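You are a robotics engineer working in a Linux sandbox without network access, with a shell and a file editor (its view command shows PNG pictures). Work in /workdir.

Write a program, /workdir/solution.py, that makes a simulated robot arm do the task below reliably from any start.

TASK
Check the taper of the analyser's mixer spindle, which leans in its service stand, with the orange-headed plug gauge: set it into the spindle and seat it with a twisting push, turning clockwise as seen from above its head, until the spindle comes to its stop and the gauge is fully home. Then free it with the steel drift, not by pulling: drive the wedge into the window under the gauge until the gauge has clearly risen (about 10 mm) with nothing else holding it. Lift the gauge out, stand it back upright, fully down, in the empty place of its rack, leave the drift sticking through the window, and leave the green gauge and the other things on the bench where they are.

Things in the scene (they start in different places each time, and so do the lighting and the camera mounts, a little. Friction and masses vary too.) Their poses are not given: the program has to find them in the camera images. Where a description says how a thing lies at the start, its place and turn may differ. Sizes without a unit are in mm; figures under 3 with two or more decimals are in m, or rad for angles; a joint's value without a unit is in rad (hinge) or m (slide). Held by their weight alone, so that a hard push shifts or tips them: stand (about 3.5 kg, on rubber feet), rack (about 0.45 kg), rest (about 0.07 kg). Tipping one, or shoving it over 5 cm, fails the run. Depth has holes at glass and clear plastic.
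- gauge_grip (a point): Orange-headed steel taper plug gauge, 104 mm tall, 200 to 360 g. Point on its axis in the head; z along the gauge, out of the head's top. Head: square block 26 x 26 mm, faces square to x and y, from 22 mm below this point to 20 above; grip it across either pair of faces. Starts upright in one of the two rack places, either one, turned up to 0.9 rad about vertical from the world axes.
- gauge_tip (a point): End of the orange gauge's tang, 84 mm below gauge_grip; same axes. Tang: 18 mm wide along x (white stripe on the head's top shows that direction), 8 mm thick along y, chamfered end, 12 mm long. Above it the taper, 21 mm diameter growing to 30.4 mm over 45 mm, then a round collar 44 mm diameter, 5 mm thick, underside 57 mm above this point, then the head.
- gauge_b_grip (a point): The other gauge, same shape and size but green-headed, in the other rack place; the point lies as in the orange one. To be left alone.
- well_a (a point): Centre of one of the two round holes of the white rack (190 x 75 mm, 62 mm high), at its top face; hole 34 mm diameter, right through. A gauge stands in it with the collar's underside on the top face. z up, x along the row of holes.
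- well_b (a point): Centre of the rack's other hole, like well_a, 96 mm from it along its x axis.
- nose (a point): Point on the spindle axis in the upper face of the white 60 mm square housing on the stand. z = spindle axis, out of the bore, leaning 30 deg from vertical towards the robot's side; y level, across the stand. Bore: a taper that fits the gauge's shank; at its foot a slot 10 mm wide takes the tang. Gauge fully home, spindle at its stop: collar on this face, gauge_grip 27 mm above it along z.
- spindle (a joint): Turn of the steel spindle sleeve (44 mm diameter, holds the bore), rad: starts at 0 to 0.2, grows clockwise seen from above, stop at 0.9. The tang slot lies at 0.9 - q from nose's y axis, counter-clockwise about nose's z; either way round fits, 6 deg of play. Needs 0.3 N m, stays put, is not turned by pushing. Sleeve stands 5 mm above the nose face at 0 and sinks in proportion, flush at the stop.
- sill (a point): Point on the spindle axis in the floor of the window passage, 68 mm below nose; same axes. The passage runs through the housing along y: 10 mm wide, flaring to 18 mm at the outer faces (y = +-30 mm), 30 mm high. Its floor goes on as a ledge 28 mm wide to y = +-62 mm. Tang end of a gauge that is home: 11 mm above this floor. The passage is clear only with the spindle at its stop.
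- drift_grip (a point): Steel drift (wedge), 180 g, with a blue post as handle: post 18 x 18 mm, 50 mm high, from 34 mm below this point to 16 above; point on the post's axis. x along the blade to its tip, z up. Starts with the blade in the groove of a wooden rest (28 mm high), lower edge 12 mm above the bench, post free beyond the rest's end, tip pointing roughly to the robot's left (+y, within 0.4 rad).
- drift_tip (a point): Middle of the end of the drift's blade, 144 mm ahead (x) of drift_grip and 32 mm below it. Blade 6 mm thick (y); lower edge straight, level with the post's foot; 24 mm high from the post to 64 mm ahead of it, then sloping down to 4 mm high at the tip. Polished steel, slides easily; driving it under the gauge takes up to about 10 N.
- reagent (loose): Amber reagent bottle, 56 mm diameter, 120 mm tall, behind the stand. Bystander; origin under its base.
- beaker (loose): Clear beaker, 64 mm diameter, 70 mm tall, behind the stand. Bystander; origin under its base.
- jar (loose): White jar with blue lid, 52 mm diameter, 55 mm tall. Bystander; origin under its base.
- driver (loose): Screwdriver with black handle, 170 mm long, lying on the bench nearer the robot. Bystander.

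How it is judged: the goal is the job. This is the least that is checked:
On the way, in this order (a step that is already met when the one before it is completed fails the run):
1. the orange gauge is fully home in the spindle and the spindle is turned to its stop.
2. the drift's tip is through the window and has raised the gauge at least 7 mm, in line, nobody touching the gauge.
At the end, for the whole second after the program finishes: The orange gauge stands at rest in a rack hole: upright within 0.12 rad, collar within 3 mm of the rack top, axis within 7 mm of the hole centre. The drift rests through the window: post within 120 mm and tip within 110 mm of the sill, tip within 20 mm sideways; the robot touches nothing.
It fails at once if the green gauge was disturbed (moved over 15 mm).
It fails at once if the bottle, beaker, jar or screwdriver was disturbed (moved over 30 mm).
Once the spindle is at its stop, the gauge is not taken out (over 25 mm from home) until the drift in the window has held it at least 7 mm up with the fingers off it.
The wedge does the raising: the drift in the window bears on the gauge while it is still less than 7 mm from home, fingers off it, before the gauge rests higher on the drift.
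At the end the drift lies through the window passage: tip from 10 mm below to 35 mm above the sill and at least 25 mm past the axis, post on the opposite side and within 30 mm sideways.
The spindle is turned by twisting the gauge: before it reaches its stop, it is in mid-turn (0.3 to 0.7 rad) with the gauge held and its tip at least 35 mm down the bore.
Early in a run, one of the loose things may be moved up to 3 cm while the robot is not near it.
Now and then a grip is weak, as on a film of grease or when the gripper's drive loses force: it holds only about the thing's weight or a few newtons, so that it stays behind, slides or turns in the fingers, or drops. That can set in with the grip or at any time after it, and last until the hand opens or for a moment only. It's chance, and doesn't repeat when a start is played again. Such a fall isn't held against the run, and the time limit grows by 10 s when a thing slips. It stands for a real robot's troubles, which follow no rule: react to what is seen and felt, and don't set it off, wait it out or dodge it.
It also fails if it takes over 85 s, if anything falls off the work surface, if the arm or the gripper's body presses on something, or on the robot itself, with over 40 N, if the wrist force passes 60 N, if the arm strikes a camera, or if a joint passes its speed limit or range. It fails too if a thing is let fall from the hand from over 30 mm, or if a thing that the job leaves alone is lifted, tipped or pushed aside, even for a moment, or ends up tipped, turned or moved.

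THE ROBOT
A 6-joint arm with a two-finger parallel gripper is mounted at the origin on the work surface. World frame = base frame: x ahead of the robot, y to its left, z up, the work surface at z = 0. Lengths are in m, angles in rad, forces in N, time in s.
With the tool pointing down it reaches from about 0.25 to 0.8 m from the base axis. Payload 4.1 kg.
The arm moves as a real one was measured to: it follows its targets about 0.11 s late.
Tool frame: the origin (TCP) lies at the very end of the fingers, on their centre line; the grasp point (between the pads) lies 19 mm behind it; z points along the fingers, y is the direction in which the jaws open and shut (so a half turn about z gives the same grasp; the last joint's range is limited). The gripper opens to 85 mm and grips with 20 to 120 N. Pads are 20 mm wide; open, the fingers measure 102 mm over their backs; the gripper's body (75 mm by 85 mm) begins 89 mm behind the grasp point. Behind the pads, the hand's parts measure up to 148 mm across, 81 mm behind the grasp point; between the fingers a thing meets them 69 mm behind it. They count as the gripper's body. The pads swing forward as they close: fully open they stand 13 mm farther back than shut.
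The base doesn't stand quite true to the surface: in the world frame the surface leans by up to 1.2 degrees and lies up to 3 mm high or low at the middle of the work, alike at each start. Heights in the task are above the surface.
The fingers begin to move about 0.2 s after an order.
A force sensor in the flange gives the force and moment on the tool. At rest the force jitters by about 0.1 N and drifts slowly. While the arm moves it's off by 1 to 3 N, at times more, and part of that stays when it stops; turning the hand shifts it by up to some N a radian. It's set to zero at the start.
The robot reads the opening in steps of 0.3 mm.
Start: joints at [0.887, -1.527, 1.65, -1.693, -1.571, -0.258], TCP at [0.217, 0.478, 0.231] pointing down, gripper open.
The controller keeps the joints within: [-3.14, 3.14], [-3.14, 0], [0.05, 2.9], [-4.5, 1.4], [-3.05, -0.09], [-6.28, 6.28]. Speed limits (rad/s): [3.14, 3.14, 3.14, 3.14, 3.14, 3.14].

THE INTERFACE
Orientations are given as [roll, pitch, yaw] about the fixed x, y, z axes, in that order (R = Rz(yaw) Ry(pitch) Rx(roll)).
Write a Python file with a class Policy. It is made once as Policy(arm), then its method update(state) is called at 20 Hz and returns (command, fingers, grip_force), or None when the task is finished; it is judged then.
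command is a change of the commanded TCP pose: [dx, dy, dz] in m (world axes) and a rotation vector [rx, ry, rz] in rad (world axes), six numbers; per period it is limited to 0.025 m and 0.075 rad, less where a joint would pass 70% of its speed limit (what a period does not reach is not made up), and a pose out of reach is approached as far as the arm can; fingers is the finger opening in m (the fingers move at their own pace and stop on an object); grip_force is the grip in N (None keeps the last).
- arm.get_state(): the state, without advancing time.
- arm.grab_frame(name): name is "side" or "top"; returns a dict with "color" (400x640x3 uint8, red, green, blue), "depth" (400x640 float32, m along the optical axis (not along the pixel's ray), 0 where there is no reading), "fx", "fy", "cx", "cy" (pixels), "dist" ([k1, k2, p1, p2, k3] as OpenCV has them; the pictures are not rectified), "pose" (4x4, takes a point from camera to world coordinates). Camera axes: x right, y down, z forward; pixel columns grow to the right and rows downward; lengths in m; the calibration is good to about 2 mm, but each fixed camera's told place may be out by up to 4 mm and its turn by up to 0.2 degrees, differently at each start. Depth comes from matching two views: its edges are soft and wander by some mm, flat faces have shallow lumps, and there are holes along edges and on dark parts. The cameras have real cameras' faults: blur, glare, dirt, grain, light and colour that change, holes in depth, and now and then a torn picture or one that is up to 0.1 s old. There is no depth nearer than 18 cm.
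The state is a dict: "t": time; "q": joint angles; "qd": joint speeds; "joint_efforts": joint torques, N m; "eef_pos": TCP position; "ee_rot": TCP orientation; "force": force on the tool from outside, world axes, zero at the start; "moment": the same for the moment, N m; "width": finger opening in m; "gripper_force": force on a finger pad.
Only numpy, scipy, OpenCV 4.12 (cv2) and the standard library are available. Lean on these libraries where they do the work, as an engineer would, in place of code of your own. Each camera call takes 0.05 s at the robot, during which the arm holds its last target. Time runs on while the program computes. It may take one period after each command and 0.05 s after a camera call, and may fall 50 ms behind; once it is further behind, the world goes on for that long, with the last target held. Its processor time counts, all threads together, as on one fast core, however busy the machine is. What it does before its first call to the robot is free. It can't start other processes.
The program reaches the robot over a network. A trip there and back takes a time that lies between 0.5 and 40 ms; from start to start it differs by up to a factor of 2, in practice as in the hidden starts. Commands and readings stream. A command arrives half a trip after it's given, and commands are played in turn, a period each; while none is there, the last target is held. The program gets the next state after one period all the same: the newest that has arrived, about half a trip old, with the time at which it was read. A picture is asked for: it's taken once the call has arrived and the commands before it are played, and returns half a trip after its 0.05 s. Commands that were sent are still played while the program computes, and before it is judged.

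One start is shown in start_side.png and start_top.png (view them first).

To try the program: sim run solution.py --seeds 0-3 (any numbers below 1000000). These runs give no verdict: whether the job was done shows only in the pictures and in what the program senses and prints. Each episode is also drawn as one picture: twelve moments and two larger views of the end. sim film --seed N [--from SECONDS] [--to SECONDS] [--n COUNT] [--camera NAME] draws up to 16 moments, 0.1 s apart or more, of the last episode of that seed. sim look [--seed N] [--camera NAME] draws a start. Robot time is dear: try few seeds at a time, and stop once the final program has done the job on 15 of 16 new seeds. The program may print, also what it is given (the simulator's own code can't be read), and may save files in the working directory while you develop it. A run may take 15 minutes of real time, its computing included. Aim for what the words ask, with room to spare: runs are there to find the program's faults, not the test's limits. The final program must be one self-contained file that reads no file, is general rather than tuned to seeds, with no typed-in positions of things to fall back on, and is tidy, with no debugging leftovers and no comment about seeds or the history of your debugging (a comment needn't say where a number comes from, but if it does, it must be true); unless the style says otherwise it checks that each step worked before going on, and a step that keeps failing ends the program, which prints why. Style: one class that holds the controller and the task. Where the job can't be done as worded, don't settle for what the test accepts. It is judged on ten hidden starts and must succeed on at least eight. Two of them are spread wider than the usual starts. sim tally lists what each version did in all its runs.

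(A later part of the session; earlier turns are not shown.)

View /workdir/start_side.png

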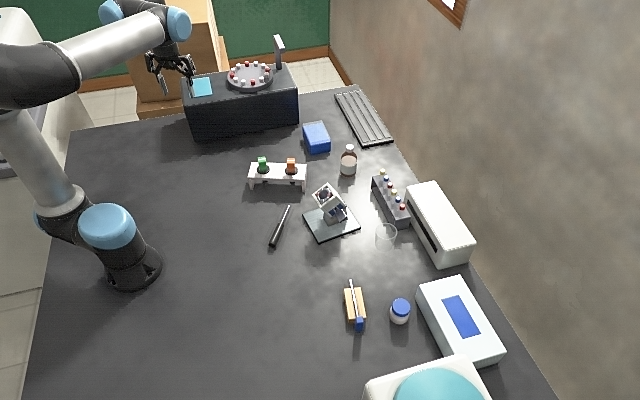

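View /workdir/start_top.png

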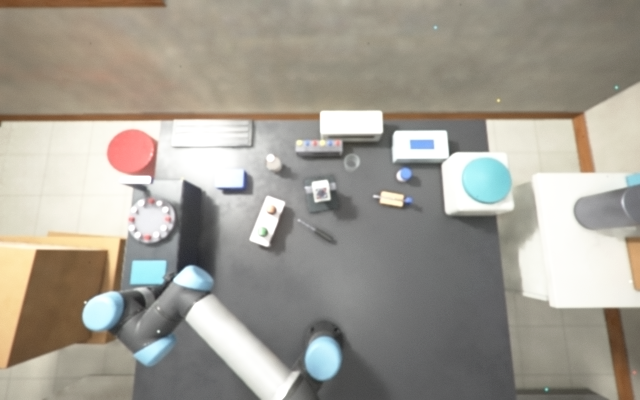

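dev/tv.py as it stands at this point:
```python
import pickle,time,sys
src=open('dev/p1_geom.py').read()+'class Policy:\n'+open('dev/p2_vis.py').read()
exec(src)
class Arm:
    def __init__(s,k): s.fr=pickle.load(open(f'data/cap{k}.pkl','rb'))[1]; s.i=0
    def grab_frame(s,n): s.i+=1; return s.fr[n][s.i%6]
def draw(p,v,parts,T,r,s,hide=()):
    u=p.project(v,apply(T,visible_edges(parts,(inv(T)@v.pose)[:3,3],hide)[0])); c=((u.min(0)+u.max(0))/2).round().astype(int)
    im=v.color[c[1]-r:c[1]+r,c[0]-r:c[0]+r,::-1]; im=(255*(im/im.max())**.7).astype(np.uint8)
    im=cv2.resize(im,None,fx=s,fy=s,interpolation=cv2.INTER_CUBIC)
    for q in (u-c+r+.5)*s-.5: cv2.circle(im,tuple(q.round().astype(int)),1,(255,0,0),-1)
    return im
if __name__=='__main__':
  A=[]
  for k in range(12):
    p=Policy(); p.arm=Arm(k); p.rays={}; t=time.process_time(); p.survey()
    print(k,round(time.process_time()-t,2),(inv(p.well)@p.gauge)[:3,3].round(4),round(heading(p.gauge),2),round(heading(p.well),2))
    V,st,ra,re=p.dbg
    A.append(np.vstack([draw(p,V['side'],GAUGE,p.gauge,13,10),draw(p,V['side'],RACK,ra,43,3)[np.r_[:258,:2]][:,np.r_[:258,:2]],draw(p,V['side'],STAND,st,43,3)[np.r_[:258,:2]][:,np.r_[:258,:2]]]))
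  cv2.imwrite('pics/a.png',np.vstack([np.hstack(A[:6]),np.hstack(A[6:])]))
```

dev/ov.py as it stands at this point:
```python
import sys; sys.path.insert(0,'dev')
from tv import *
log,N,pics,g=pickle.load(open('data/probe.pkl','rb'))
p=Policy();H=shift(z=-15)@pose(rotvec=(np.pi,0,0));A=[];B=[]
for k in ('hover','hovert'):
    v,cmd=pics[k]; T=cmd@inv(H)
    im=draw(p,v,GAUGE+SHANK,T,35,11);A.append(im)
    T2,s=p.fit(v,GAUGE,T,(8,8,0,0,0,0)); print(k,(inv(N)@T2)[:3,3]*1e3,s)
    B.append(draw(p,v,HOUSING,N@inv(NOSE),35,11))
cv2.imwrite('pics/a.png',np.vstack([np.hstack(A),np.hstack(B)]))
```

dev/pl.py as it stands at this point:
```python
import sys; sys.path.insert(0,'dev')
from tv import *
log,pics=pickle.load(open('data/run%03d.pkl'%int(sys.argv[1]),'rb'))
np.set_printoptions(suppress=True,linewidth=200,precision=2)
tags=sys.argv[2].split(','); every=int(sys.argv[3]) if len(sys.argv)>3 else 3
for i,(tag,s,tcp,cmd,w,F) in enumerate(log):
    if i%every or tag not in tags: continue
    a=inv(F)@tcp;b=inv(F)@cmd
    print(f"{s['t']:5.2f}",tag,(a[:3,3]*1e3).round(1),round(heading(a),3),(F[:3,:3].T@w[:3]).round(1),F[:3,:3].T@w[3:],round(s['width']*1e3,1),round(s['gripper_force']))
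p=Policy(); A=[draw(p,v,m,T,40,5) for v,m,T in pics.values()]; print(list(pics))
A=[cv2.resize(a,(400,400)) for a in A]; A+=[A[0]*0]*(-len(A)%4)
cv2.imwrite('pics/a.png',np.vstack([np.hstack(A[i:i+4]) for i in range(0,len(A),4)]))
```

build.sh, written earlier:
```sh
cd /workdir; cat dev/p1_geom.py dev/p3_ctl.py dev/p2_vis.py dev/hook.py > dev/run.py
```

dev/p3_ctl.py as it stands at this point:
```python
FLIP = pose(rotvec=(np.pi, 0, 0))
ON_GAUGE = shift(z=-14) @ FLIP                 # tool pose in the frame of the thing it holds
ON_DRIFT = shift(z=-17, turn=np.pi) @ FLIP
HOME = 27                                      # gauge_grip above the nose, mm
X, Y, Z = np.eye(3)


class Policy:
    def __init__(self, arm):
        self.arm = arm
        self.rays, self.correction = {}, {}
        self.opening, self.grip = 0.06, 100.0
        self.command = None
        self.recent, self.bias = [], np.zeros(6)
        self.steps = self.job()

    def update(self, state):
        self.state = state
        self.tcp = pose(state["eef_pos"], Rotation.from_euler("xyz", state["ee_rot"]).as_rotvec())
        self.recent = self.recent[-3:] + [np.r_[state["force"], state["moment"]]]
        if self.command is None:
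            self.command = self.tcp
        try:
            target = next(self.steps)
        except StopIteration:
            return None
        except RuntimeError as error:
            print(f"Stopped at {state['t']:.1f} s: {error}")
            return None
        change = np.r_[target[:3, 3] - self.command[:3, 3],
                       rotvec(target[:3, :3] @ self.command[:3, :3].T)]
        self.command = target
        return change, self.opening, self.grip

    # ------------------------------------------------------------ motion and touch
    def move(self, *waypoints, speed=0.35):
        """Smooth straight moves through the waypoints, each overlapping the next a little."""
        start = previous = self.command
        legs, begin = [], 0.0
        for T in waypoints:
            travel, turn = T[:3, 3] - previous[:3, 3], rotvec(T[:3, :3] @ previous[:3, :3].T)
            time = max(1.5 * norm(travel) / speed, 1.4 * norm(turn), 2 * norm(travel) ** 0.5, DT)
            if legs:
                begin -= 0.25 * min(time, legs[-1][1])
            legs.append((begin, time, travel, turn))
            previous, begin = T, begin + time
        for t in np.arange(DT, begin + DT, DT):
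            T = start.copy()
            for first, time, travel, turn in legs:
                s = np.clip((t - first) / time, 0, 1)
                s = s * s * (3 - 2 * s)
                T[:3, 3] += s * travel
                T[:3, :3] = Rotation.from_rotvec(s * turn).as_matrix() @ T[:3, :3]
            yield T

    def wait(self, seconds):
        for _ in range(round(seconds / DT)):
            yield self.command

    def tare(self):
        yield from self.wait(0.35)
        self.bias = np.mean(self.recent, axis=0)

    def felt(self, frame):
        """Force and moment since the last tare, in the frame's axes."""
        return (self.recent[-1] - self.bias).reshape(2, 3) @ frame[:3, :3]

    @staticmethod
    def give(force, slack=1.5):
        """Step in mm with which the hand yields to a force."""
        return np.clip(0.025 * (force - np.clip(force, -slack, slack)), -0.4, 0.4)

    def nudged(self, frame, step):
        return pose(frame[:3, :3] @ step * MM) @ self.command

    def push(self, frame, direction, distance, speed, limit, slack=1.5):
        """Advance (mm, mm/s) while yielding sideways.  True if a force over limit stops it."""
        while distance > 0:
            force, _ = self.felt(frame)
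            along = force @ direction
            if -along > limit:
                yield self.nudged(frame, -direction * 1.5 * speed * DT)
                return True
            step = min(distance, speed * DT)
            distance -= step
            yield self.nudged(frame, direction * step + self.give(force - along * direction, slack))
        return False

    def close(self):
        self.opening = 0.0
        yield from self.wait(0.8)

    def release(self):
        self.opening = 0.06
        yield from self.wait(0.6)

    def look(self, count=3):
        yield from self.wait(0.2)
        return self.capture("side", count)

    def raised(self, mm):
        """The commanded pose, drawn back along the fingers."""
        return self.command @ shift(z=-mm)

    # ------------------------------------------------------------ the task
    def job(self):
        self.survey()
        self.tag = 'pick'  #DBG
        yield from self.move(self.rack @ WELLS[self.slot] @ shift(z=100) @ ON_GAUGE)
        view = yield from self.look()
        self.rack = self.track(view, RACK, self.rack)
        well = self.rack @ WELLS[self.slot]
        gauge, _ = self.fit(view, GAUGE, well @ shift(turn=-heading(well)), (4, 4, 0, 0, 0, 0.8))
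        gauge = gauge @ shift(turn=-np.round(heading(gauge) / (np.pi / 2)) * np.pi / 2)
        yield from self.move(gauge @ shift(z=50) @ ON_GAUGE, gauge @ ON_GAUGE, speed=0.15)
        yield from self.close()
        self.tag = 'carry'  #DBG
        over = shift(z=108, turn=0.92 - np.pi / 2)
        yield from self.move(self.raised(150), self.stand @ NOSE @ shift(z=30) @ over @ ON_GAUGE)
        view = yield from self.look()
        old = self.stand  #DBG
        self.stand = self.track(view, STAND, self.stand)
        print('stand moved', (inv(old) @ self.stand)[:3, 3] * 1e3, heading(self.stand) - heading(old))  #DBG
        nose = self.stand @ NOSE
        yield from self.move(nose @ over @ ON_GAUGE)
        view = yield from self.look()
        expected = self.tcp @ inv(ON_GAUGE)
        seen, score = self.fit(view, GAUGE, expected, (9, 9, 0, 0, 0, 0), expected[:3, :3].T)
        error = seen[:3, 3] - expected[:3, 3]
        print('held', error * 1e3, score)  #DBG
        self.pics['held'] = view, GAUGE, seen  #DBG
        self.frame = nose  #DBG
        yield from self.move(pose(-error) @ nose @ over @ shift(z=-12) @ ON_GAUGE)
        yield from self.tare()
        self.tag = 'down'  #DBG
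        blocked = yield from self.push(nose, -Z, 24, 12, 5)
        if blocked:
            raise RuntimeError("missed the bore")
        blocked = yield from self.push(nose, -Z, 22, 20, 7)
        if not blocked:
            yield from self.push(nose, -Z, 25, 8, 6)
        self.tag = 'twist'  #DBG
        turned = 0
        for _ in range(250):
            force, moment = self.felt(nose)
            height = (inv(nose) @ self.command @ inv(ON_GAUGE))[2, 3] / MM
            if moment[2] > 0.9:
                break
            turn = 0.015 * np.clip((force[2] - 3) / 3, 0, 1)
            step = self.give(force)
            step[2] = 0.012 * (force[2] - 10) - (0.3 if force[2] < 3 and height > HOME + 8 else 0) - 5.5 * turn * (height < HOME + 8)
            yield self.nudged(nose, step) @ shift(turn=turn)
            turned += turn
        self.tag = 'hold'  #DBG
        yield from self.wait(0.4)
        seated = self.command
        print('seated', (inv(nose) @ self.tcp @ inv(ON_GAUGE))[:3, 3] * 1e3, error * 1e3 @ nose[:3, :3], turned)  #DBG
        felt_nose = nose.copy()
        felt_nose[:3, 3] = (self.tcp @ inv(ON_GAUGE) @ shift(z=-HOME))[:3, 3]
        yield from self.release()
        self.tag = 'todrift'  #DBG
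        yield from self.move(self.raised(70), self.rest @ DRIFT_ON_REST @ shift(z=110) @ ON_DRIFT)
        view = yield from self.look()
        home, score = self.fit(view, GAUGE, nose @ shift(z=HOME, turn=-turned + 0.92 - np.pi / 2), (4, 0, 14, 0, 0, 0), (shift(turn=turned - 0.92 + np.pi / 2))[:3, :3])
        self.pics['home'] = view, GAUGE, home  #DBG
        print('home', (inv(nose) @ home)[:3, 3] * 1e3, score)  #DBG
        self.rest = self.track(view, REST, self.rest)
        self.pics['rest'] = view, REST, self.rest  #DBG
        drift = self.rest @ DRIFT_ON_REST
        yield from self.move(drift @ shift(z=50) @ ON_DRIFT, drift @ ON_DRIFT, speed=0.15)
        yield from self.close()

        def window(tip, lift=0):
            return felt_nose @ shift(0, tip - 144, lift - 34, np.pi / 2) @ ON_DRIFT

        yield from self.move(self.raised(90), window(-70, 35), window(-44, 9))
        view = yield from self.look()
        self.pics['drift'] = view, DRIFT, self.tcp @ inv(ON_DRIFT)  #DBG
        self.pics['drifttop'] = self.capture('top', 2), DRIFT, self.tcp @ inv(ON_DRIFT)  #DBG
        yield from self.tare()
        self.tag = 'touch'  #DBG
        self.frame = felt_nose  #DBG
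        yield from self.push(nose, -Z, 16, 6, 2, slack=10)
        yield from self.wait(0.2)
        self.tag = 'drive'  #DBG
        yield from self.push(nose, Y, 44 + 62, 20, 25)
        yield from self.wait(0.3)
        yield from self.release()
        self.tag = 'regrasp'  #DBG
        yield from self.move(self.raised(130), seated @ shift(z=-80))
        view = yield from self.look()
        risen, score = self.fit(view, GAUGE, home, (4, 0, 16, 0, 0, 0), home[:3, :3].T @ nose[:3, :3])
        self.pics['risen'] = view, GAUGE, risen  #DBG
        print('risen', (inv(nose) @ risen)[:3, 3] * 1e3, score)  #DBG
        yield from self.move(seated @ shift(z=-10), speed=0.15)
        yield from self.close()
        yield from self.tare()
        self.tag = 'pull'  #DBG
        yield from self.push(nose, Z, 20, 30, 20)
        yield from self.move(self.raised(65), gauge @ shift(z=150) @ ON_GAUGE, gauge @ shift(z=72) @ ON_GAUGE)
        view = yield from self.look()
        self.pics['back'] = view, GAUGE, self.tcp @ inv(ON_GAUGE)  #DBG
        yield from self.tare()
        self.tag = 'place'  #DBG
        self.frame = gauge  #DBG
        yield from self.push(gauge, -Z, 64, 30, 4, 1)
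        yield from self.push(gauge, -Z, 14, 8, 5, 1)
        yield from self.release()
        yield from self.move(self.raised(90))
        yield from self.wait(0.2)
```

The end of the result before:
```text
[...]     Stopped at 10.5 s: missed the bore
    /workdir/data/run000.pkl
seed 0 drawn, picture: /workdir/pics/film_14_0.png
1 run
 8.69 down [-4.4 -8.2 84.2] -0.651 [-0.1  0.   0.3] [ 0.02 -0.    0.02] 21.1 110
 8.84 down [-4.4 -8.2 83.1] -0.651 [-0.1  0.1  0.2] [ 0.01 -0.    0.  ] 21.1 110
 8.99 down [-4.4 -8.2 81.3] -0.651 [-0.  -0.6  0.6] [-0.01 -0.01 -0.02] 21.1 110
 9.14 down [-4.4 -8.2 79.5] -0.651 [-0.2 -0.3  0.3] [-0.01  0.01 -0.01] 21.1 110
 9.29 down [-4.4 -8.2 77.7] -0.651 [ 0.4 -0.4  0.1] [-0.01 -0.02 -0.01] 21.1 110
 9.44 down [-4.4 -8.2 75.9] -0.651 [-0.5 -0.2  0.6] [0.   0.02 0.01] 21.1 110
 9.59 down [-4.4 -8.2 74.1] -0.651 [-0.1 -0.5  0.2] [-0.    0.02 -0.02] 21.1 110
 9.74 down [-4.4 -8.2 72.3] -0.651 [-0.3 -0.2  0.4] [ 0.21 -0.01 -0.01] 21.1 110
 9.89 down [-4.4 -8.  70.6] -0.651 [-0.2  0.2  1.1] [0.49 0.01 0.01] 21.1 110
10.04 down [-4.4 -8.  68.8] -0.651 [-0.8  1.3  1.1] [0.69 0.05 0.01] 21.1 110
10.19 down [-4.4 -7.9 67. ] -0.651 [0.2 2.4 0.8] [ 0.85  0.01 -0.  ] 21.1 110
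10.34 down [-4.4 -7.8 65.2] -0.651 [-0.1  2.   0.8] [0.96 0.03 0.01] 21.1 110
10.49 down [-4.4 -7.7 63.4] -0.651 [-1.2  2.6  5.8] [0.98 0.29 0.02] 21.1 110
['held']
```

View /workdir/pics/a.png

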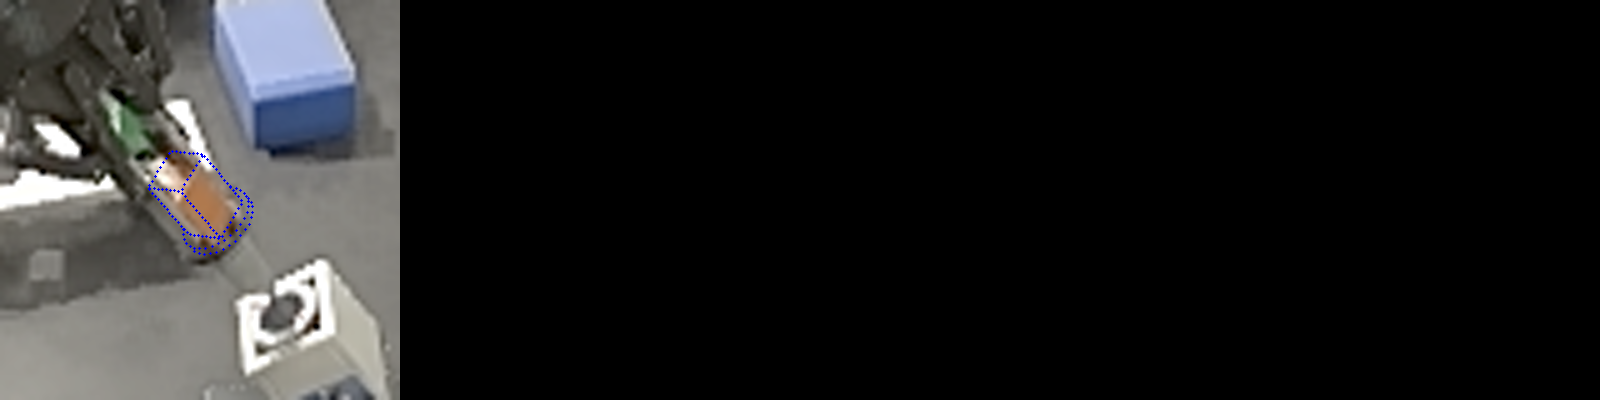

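```bash
cd /workdir; cat > dev/ov.py <<'E'
import sys; sys.path.insert(0,'dev')
from tv import *
import copy
H=shift(z=-14)@pose(rotvec=(np.pi,0,0))
log,N,pics,g=pickle.load(open('data/probe.pkl','rb'))
L=[(pics['hover'][0],pics['hover'][1]@inv(H))]
log,pics=pickle.load(open('data/run000.pkl','rb')); v,_,T=pics['held']; L.append((v,pose((-.00619,-.00712,0))@T))
p=Policy();A=[]
for v,T in L:
    v.color=v.color.astype(np.float32)
    a=draw(p,v,GAUGE,T,25,10)
    w=copy.copy(v); c=v.color; o=(c[...,0]-c[...,1])/(c[...,0]+c[...,1]+20); w.color=np.dstack([o.clip(0)]*3)
    b=draw(p,w,GAUGE,T,25,10)
    w.color=np.dstack([np.nan_to_num(v.points[...,2]).clip(0)**2]*3)
    A.append(np.hstack([a,b,draw(p,w,GAUGE,T,25,10)]))
cv2.imwrite('pics/a.png',np.vstack(A))
E
python3 dev/ov.py
```

View /workdir/pics/a.png

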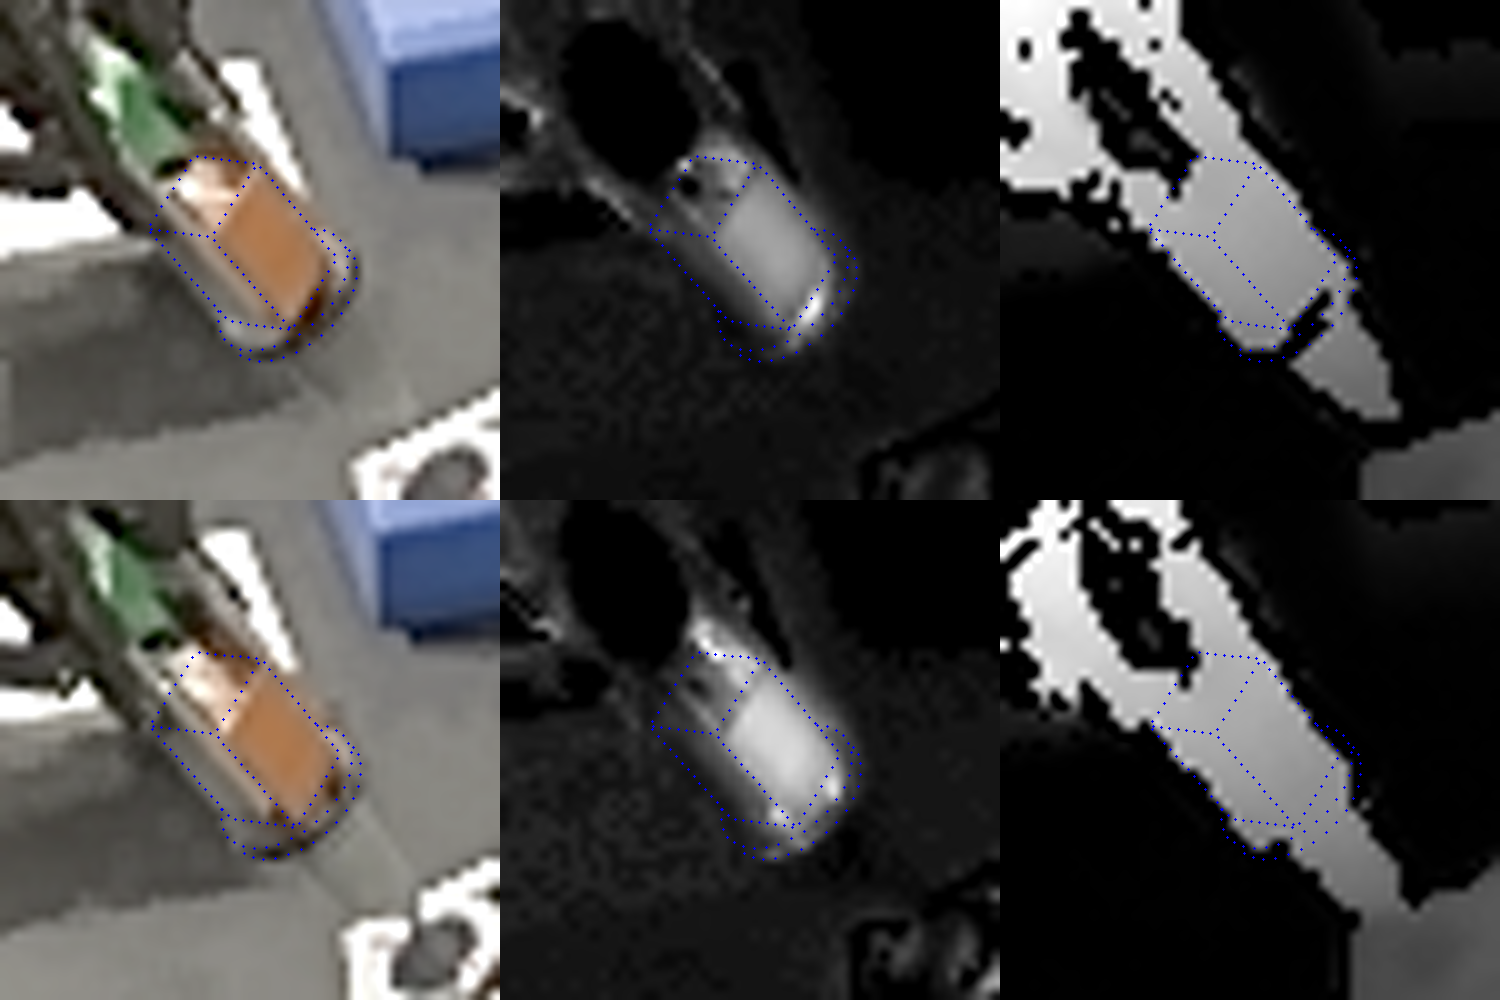

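```bash
cd /workdir; python3 - <<'E'
s=open('dev/p3_ctl.py').read()
s=s.replace("        print('held', error * 1e3, score)  #DBG\n        self.pics['held'] = view, GAUGE, seen  #DBG","        print('held', error * 1e3 @ nose[:3,:3], score); error = error * 0  #DBG\n        self.pics['held'] = view, GAUGE, expected  #DBG")
s=s.replace('''    def nudged(''','''    def centring(self, frame, lever=0.33):
        """Step in mm that eases a sideways load on the gauge, read from the quieter moment."""
        _, moment = self.felt(frame)
        force = np.array([-moment[1], moment[0], 0]) / lever
        return np.clip(0.1 * (force - np.clip(force, -0.4, 0.4)), -0.5, 0.5)

    def nudged(''')
s=s.replace("direction * step + self.give(force - along * direction, slack))","direction * step + (self.give(force - along * direction, slack) if slack else self.centring(frame)))")
s=s.replace("-Z, 24, 12, 5)","-Z, 24, 12, 5, 0)").replace("-Z, 22, 20, 7)","-Z, 22, 20, 7, 0)").replace("-Z, 25, 8, 6)","-Z, 25, 8, 6, 0)").replace("step = self.give(force)\n","step = self.centring(nose) * 0.4\n")
s=s.replace("-Z, 64, 30, 4, 1)","-Z, 64, 30, 4, 0)").replace("-Z, 14, 8, 5, 1)","-Z, 14, 8, 5, 0)")
open('dev/p3_ctl.py','w').write(s)
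E
sh dev/build.sh; sim run dev/run.py --seeds 0; python3 dev/pl.py 1 down,twist,hold,touch,drive,place
```

View /workdir/pics/a.png

```text
seed 0: ran (47.66 s, 1.36 s of it while the program computed)
  peaks (forces smoothed over 0.04 s; joint_speed as a share of its limit): {'wrist_N': 18.99, 'joint_speed': 0.4}
  printed:
    stand 0.07 [4.7 1.6 0.1] 0.002 -0.009
    rack 0.07 [5.4 0.8 0.1] -0.007 -0.015
    drift 0.1 [5.8 0.7 0.1] 0.01 0.003
    stand moved [  6.   -15.84   0.  ] -0.008436808444368477
    held [-0.3   7.98  0.04] 1.5883082
    seated [-1.81 -1.69 27.17] [0. 0. 0.] 0.9726006044911354
    home [ 0.38  0.   27.  ] 2.3128726
    risen [-1.5   0.   34.69] 2.1865914
    /workdir/data/run001.pkl
seed 0 drawn, picture: /workdir/pics/film_15_0.png
1 run
 9.04 down [-0.4 -0.  81.5] -0.651 [-0.3 -0.2  0.3] [-0.01 -0.01 -0.  ] 26.5 99
 9.19 down [-0.5 -0.  80. ] -0.651 [ 0.2 -0.8  0.5] [-0.02 -0.02 -0.03] 26.5 99
 9.34 down [-0.5 -0.  78.3] -0.651 [0.6 0.3 0. ] [-0.   -0.03 -0.01] 26.5 99
 9.49 down [-0.5 -0.  76.5] -0.651 [-0.2 -0.4 -0.5] [-0.02 -0.01 -0.03] 26.5 99
 9.64 down [-0.5 -0.  74.7] -0.651 [ 0.3 -0.9 -0. ] [-0.02  0.01 -0.02] 26.5 99
 9.79 down [-0.5 -0.  72.9] -0.651 [-0.3 -0.7  0.1] [-0.02 -0.01 -0.01] 26.5 99
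 9.94 down [-0.5 -0.  71.1] -0.651 [ 0.3 -0.5  0.5] [-0.02 -0.04 -0.02] 26.5 99
10.09 down [-0.5 -0.  69.3] -0.651 [0.  0.1 0.6] [-0.01 -0.02 -0.01] 26.5 99
10.24 down [-0.5 -0.  67.5] -0.651 [ 0.2 -0.1  0.3] [-0.   -0.02 -0.01] 26.5 99
10.39 down [-0.5 -0.  65.7] -0.651 [-0.4  0.1 -0.2] [ 0.   -0.   -0.01] 26.5 99
10.54 down [-0.5 -0.  63.9] -0.651 [-0.1  0.   0.2] [-0.    0.   -0.02] 26.5 99
10.69 down [-0.5 -0.  62.1] -0.651 [0.4 0.1 0.2] [-0.   -0.02 -0.02] 26.5 99
10.84 down [-0.5 -0.  60.3] -0.651 [0.1 0.  0.7] [ 0.01 -0.03 -0.01] 26.5 99
10.99 down [-0.5 -0.  58.5] -0.651 [-0.4  0.2 -0.4] [-0. -0.  0.] 26.5 99
11.14 down [-0.5 -0.  55.9] -0.651 [-0.8 -0.7  0.6] [-0.01  0.   -0.01] 26.5 99
11.29 down [-0.5 -0.  53. ] -0.651 [-1.2 -0.8  0.1] [-0.02  0.01 -0.02] 26.5 99
11.44 down [-0.5 -0.  50. ] -0.651 [-0.5 -0.4 -0.4] [-0.01  0.   -0.01] 26.5 99
11.59 down [-0.5 -0.  47. ] -0.651 [0.1 0.4 0.5] [ 0.02 -0.01 -0.  ] 26.5 99
11.74 down [-0.5 -0.  44. ] -0.651 [ 0.4 -0.7 -0.2] [-0.03 -0.02 -0.02] 26.5 99
11.89 down [-0.5 -0.  41. ] -0.651 [ 0.7 -0.4 -0.8] [ 0.01 -0.03 -0.  ] 26.5 99
12.04 down [-0.5 -0.  38. ] -0.651 [-0.3 -0.4 -0.2] [-0.02 -0.01 -0.  ] 26.5 99
12.19 down [-0.5 -0.  35.6] -0.651 [-0.2 -0.1 -0.6] [-0.02 -0.   -0.01] 26.5 99
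12.34 down [-0.5 -0.  34.2] -0.651 [-0.4  0.4  0.6] [ 0.02  0.01 -0.  ] 26.5 99
12.49 down [-0.5 -0.  33. ] -0.651 [0.4 0.4 0.3] [ 0.   -0.02 -0.03] 26.5 99
12.64 down [-0.5 -0.  31.8] -0.651 [0.1 0.3 0.3] [ 0.01 -0.   -0.02] 26.5 99
12.79 down [-0.5 -0.  30.6] -0.651 [ 0.2  0.8 -0.3] [ 0.02 -0.03 -0.01] 26.5 99
12.94 down [-0.5 -0.  29.4] -0.651 [ 0.3 -0.4  0.1] [-0.02 -0.01 -0.01] 26.5 99
13.09 down [-0.5 -0.  28.2] -0.651 [ 0.3 -0.   0.3] [-0.06  0.01 -0.  ] 26.5 99
13.24 down [-0.4 -0.  27.1] -0.651 [-0.6 -1.   2.7] [-0.2   0.18  0.02] 26.5 99
13.39 down [-0.5 -0.1 25.9] -0.651 [-0.5 -0.9  1.9] [-0.16  0.13  0.06] 26.5 99
13.54 down [-0.4 -0.1 24.7] -0.651 [-1.2 -0.2  2.9] [-0.16  0.18  0.11] 26.5 99
13.69 down [-0.4 -0.1 23.5] -0.651 [-0.4 -0.6  3.4] [-0.2   0.19  0.14] 26.5 99
13.84 down [-0.4 -0.2 22.4] -0.651 [-0.6 -0.7  4.1] [-0.13  0.17  0.17] 26.5 99
13.99 down [-0.4 -0.2 21.2] -0.651 [-0.9 -0.3  6. ] [-0.14  0.19  0.21] 26.2 99
14.14 down [-0.4 -0.2 20.1] -0.651 [-1.2 -0.1  5.9] [-0.16  0.24  0.26] 26.2 99
14.29 twist [-0.5 -0.2 19.2] -0.651 [-0.9  0.1  5.3] [-0.06  0.14  0.23] 26.2 99
14.44 twist [-0.5 -0.2 19.1] -0.672 [-0.3 -0.8  4. ] [-0.12  0.08  0.24] 26.2 99
14.59 twist [-0.5 -0.2 18.9] -0.691 [-1.5 -1.1  5.9] [-0.2   0.31  0.25] 26.2 99
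14.74 twist [-0.5 -0.2 18.5] -0.727 [-1.4 -1.4  5.8] [-0.24  0.31  0.25] 26.2 99
14.89 twist [-0.6 -0.3 18.1] -0.768 [-0.8 -1.7  6.8] [-0.26  0.26  0.25] 26.2 99
15.04 twist [-0.6 -0.3 17.8] -0.812 [-1.8 -2.   6.5] [-0.25  0.27  0.24] 26.2 99
15.19 twist [-0.6 -0.4 17.4] -0.857 [-0.8 -1.6  6.7] [-0.27  0.21  0.25] 26.2 99
15.34 twist [-0.7 -0.4 17.1] -0.902 [-2.2 -2.3  5.8] [-0.26  0.25  0.26] 26.2 99
15.49 twist [-0.7 -0.5 16.7] -0.947 [-2.2 -2.7  7.3] [-0.28  0.27  0.23] 26.2 99
15.64 twist [-0.8 -0.5 16.3] -0.991 [-1.1 -2.2  5.6] [-0.24  0.29  0.23] 26.2 99
15.79 twist [-0.8 -0.6 16. ] -1.035 [-2.9 -2.3  7.4] [-0.31  0.43  0.24] 26.2 99
15.94 twist [-0.8 -0.6 15.7] -1.079 [-3.3 -2.3  9.4] [-0.32  0.52  0.25] 26.2 99
16.09 twist [-0.9 -0.7 15.4] -1.124 [-3.1 -2.7  9.4] [-0.3   0.43  0.25] 26.2 99
16.24 twist [-1.  -0.7 15.2] -1.169 [-2.6 -3.4  9.6] [-0.26  0.28  0.24] 26.2 99
16.39 twist [-1.  -0.8 14.9] -1.214 [-3.5 -3.9  9.6] [-0.25  0.35  0.22] 26.2 99
16.54 twist [-1.1 -0.8 14.7] -1.259 [-3.1 -3.2  9.3] [-0.21  0.3   0.23] 26.2 99
16.69 twist [-1.1 -0.9 14.4] -1.304 [-4.6 -3.6  9.9] [-0.26  0.35  0.22] 26.2 99
16.84 twist [-1.2 -0.9 14.1] -1.349 [-3.2 -3.6  9.6] [-0.24  0.29  0.22] 26.2 99
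16.99 twist [-1.2 -0.9 13.9] -1.394 [-3.6 -4.5  9.9] [-0.25  0.34  0.22] 26.2 100
17.14 twist [-1.3 -1.  13.6] -1.439 [-4.2 -3.4 10.2] [-0.21  0.33  0.22] 26.2 100
17.29 twist [-1.4 -1.  13.4] -1.484 [-5.9 -4.5 13.1] [-0.21  0.74  0.44] 26.2 99
17.44 twist [-1.4 -0.9 13.4] -1.529 [-7.1 -5.1 15.4] [-0.19  0.87  0.67] 26.2 98
17.59 twist [-1.6 -0.9 13.4] -1.573 [-7.6 -3.5 14.9] [-0.06  0.73  0.88] 26.2 98
17.74 hold [-1.8 -1.7 13.2] -1.614 [-6.3 -9.2 13.1] [-1.95  0.38  0.33] 23.4 93
17.89 hold [-1.8 -1.7 13.2] -1.623 [-6.2 -8.6 13.1] [-1.93  0.45  0.38] 23.4 93
18.04 hold [-1.8 -1.7 13.2] -1.623 [-5.9 -8.8 13.1] [-1.91  0.44  0.38] 23.1 93
18.19 hold [-1.8 -1.7 13.2] -1.623 [-5.8 -8.9 13.3] [-1.93  0.43  0.36] 23.1 93
18.34 hold [-2.1 -1.3 12.9] -1.624 [-2.8 -4.6  2.5] [-0.14 -0.38 -0.02] 35.5 0
18.49 hold [-2.2 -1.1 12.8] -1.623 [-2.7 -4.5  2.9] [-0.15 -0.36 -0.03] 57.8 0
25.25 touch [  -0.2 -188.   -42.1] -1.571 [ 0.1 -0.  -0.1] [-0.01  0.   -0.  ] 13.4 99
25.40 touch [  -0.2 -188.   -42.4] -1.571 [ 0.5 -0.3 -0.2] [ 0.01 -0.03  0.01] 13.4 99
25.55 touch [  -0.2 -188.   -43.2] -1.571 [ 0.4 -0.8  0.2] [-0.01 -0.03 -0.  ] 13.4 99
25.70 touch [  -0.2 -188.   -44.1] -1.571 [ 0.8 -0.8  0.5] [-0.01 -0.01  0.01] 13.4 99
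25.85 touch [  -0.2 -188.   -45. ] -1.571 [ 0.5 -0.6  0.3] [-0.02 -0.02  0.  ] 13.4 99
26.00 touch [  -0.2 -188.   -45.9] -1.571 [ 1.1 -0.4  0.5] [-0.02 -0.05  0.02] 13.4 99
26.15 touch [  -0.2 -188.   -46.8] -1.571 [ 0.8 -1.  -0. ] [-0.03 -0.04 -0.01] 13.4 99
26.30 touch [  -0.2 -188.   -47.7] -1.571 [ 0.2 -0.7 -0.9] [-0.03 -0.01 -0.01] 13.4 99
26.45 touch [  -0.3 -188.   -48.6] -1.571 [ 0.2 -1.1 -0.3] [-0.04 -0.02 -0.01] 13.4 99
26.60 touch [  -0.3 -188.   -49.5] -1.571 [-0.  -1.4 -0.2] [-0.04 -0.01 -0.03] 13.4 99
26.75 touch [  -0.2 -188.   -50.4] -1.571 [ 0.4 -1.2 -0.7] [-0.02 -0.02 -0.02] 13.4 99
26.90 touch [  -0.3 -188.   -51.3] -1.571 [ 0.2 -1.5 -0.3] [-0.06 -0.01 -0.01] 13.4 99
27.05 touch [  -0.3 -188.   -52.2] -1.571 [ 0.4 -0.7 -0.6] [-0.02 -0.02 -0.  ] 13.4 99
27.20 touch [  -0.2 -188.   -53.1] -1.571 [ 0.4 -0.7  0.7] [ 0.09  0.01 -0.  ] 13.4 100
27.35 touch [  -0.1 -188.   -54. ] -1.571 [ 0.5 -0.9  1.3] [0.2  0.04 0.01] 13.4 100
27.50 touch [  -0.1 -188.   -54.6] -1.571 [ 0.7 -0.6  3. ] [ 0.29  0.01 -0.  ] 13.4 100
27.65 drive [  -0.1 -187.9  -54.5] -1.571 [ 0.6 -0.5  2.9] [ 0.35 -0.01  0.01] 13.4 100
27.80 drive [  -0.  -187.   -54.4] -1.571 [ 0.3 -1.4  3.3] [ 0.18 -0.   -0.01] 13.4 100
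27.95 drive [  -0.  -184.2  -54.3] -1.571 [ 0.4 -1.9  3.1] [ 0.21  0.   -0.01] 13.4 100
28.10 drive [  -0.  -181.3  -54.2] -1.571 [ 1.1 -1.2  2.7] [ 0.21 -0.02 -0.01] 13.4 100
28.25 drive [  -0.  -178.2  -54.1] -1.571 [ 0.1 -1.5  1.9] [0.19 0.01 0.01] 13.4 100
28.40 drive [  -0.  -175.3  -54. ] -1.571 [ 1.1 -1.1  2.7] [ 0.19 -0.03 -0.  ] 13.4 100
28.55 drive [  -0.  -172.3  -54. ] -1.571 [ 0.6 -1.9  2. ] [ 0.16 -0.01 -0.02] 13.4 100
28.70 drive [  -0.  -169.3  -53.9] -1.571 [ 0.8 -0.8  2.5] [ 0.18 -0.02  0.  ] 13.4 100
28.85 drive [  -0.  -166.3  -53.9] -1.571 [-0.  -0.9  2.3] [0.16 0.01 0.01] 13.4 100
29.00 drive [  -0.  -163.3  -53.8] -1.571 [ 1.1 -1.6  2.6] [ 0.14 -0.02 -0.01] 13.4 100
29.15 drive [  -0.  -160.3  -53.7] -1.571 [ 0.7 -2.2  2.2] [ 0.1  -0.02 -0.02] 13.4 100
29.30 drive [  -0.  -157.3  -53.6] -1.571 [ 0.5 -1.5  2.1] [ 0.12 -0.01 -0.02] 13.4 100
29.45 drive [  -0.  -154.3  -53.6] -1.571 [ 0.3 -1.4  2.2] [ 0.11 -0.01 -0.01] 13.4 100
29.60 drive [  -0.  -151.3  -53.5] -1.571 [-0.3 -1.5  2. ] [ 0.1   0.02 -0.01] 13.4 100
29.75 drive [  -0.  -148.3  -53.4] -1.571 [ 0.6 -0.6  2.3] [ 0.1  -0.01  0.01] 13.4 100
29.90 drive [  -0.  -145.3  -53.4] -1.571 [-0.2 -0.7  2.3] [0.1  0.03 0.  ] 13.4 100
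30.05 drive [  -0.  -142.3  -53.3] -1.571 [ 1.  -1.5  2. ] [ 0.07 -0.01 -0.  ] 13.4 100
30.20 drive [  -0.  -139.3  -53.3] -1.571 [ 0.4 -1.   2.3] [ 0.09 -0.01 -0.01] 13.4 100
30.35 drive [  -0.  -136.3  -53.2] -1.571 [ 0.8 -1.1  1.2] [ 0.05 -0.02  0.01] 13.4 100
30.50 drive [  -0.  -133.3  -53.2] -1.571 [ 0.9 -1.1  2. ] [ 0.05 -0.02 -0.01] 13.4 100
30.65 drive [  -0.  -130.3  -53.1] -1.571 [ 0.4 -1.2  2.4] [ 0.04 -0.    0.  ] 13.4 100
30.80 drive [  -0.1 -127.3  -53.1] -1.571 [ 0.7 -1.3  2.3] [ 0.03 -0.01  0.01] 13.4 100
30.95 drive [  -0.1 -124.3  -53. ] -1.571 [ 0.4 -1.4  2.6] [ 0.05  0.   -0.02] 13.4 100
31.10 drive [  -0.1 -121.3  -52.9] -1.571 [ 0.6 -1.1  2.3] [ 0.05 -0.01 -0.01] 13.4 100
31.25 drive [  -0.1 -118.3  -52.9] -1.571 [ 0.9 -0.9  0.4] [ 0.05 -0.02 -0.  ] 13.4 100
31.40 drive [  -0.  -115.4  -52.9] -1.571 [ 0.7 -2.8  2.4] [-0.44 -0.01 -0.  ] 13.4 100
31.55 drive [  -0.  -112.5  -52.8] -1.571 [ 0.4 -3.4  2.8] [-0.53 -0.02  0.02] 13.4 100
31.70 drive [  -0.  -109.5  -52.7] -1.571 [ 0.9 -2.8  1.8] [-0.5  -0.02  0.01] 13.4 100
31.85 drive [  -0.1 -106.5  -52.7] -1.571 [ 1.1 -2.6  2. ] [-0.53 -0.04 -0.02] 13.4 100
32.00 drive [  -0.1 -103.5  -52.6] -1.571 [ 0.6 -2.6  1.5] [-0.5  -0.02  0.02] 13.4 100
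32.15 drive [  -0.1 -100.5  -52.6] -1.571 [ 0.7 -3.3  2. ] [-0.54 -0.03 -0.02] 13.4 100
32.30 drive [ -0.1 -97.5 -52.6] -1.571 [ 1.  -2.7  1.5] [-0.5  -0.02  0.  ] 13.4 100
32.45 drive [ -0.1 -94.5 -52.6] -1.571 [ 0.1 -2.9  1. ] [-0.52  0.01 -0.01] 13.4 100
32.60 drive [ -0.1 -91.5 -52.6] -1.571 [ 0.8 -4.   1.9] [-0.56 -0.03 -0.01] 13.4 100
32.75 drive [ -0.1 -88.5 -52.6] -1.571 [ 1.3 -2.9  2.6] [-0.53 -0.03 -0.01] 13.4 100
32.90 drive [ -0.1 -85.5 -52.5] -1.571 [ 0.1 -3.   2.1] [-0.52  0.   -0.01] 13.4 100
33.05 drive [ -0.1 -82.8 -52.5] -1.571 [ 0.8 -2.7  1.5] [-0.57 -0.06  0.02] 13.4 100
33.20 drive [ -0.1 -82.4 -52.5] -1.571 [ 0.8 -3.6  1.5] [-0.76 -0.02  0.01] 13.4 100
33.35 drive [ -0.1 -82.3 -52.5] -1.571 [ 1.  -3.5  1.3] [-0.75 -0.02  0.01] 13.4 100
33.50 drive [ -0.2 -82.2 -52.5] -1.571 [ 0.9 -2.  -1.7] [-0.41 -0.06 -0.02] 18.0 3
33.65 drive [ -0.  -82.  -52.5] -1.571 [ 1.2 -0.3  1. ] [ 0.06 -0.29 -0.04] 40.3 0
33.80 drive [  0.  -82.  -52.4] -1.571 [ 1.3 -0.4  0.8] [ 0.06 -0.29 -0.05] 59.9 0
42.10 place [-0.2 -0.1 57.7] -0.0 [ 0.  -0.1  0.1] [ 0.01  0.   -0.01] 21.3 99
42.25 place [-0.1 -0.1 55. ] -0.0 [ 0.8 -0.9  0.3] [-0.02 -0.01  0.02] 21.3 99
42.40 place [-0.2 -0.1 50.6] -0.0 [ 0.4 -0.6  0.2] [-0.02 -0.02 -0.02] 21.3 99
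42.55 place [-0.2 -0.1 46.1] -0.0 [ 0.  -0.7  1. ] [-0.02  0.    0.01] 21.3 99
42.70 place [-0.2 -0.1 41.6] -0.0 [ 1.2 -0.7 -0.1] [-0.   -0.04 -0.01] 21.3 99
42.85 place [-0.2 -0.1 37.1] -0.0 [ 0.6 -0.4  0.8] [ 0.   -0.    0.01] 21.3 99
43.00 place [-0.2 -0.1 32.6] -0.0 [ 0.2 -0.6  0.5] [-0.01  0.01  0.02] 21.3 99
43.15 place [-0.2 -0.1 28.1] -0.0 [ 0.9 -0.8  0.2] [-0.02 -0.03 -0.01] 21.3 99
43.30 place [-0.2 -0.1 23.6] -0.0 [ 0.7 -0.7  0.8] [ 0.   -0.02 -0.  ] 21.3 99
43.45 place [-0.2 -0.1 19.1] -0.0 [ 0.1 -0.7 -0. ] [-0.03 -0.   -0.01] 21.3 99
43.60 place [-0.2 -0.1 14.6] -0.0 [ 0.1 -0.8  0.1] [-0.02 -0.01 -0.01] 21.3 99
43.75 place [-0.2 -0.1 10.1] -0.0 [-0.7 -0.3  0.7] [ 0.02 -0.    0.01] 21.3 99
43.90 place [-0.2 -0.1  5.6] -0.0 [ 0.4 -1.   0.2] [-0.05 -0.03 -0.  ] 21.3 99
44.05 place [-0.2 -0.1  1.1] -0.0 [ 0.2 -1.8  0.2] [-0.06 -0.03 -0.  ] 21.3 99
44.20 place [-0.2 -0.1 -3.4] -0.0 [ 0.5 -0.3  0.3] [-0.01 -0.02 -0.  ] 21.3 99
44.35 place [-0.3 -0.1 -6.4] -0.0 [-0.7 -0.7 -0.5] [-0.02  0.01  0.  ] 21.3 99
44.50 place [-0.2 -0.1 -7.8] -0.0 [ 0.4 -0.6 -0.1] [-0.02 -0.02  0.01] 21.3 99
44.65 place [-0.2 -0.1 -9. ] -0.0 [ 0.1 -1.2  0.4] [-0.02 -0.02  0.  ] 21.3 99
44.80 place [ -0.2  -0.1 -10.2] -0.0 [ 0.  -0.9  0.3] [-0.01 -0.05 -0.01] 21.3 99
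44.95 place [  0.2   0.1 -10.4] 0.0 [-0.8 -1.1  8.8] [-0.3   0.36 -0.03] 21.3 101
45.10 place [  0.2   0.1 -10.4] 0.0 [ 0.4 -0.6  5.8] [-0.09 -0.01 -0.01] 21.3 100
45.25 place [ -0.    0.  -10.6] -0.0 [ 0.7 -0.8  3.2] [-0.04 -0.02 -0.  ] 40.9 0
45.40 place [ -0.    0.  -10.6] -0.0 [ 0.6 -1.   3.3] [-0.02  0.   -0.01] 59.9 0
45.55 place [ -0.    0.  -10.6] -0.0 [ 0.5 -1.   3. ] [-0.02  0.02 -0.01] 59.9 0
45.70 place [-0.2 -0.2 -3.9] -0.0 [ 0.2 -0.6  2.2] [-0.   -0.02 -0.01] 59.9 0
45.85 place [-0. -0. 21.] -0.0 [ 1.  -0.7  2.4] [-0.01 -0.    0.  ] 59.9 0
46.00 place [ 0.3  0.1 52.8] 0.0 [ 0.2 -0.9  3.5] [-0.01  0.02 -0.01] 59.9 0
46.15 place [ 0.4  0.2 74.8] 0.0 [ 0.4 -0.7  3.9] [-0.03  0.02 -0.  ] 59.9 0
46.30 place [ 0.1  0.1 79.2] 0.0 [ 0.4 -0.6  2.4] [-0.02  0.03 -0.01] 59.9 0
['held', 'home', 'rest', 'drift', 'drifttop', 'risen', 'back']
```

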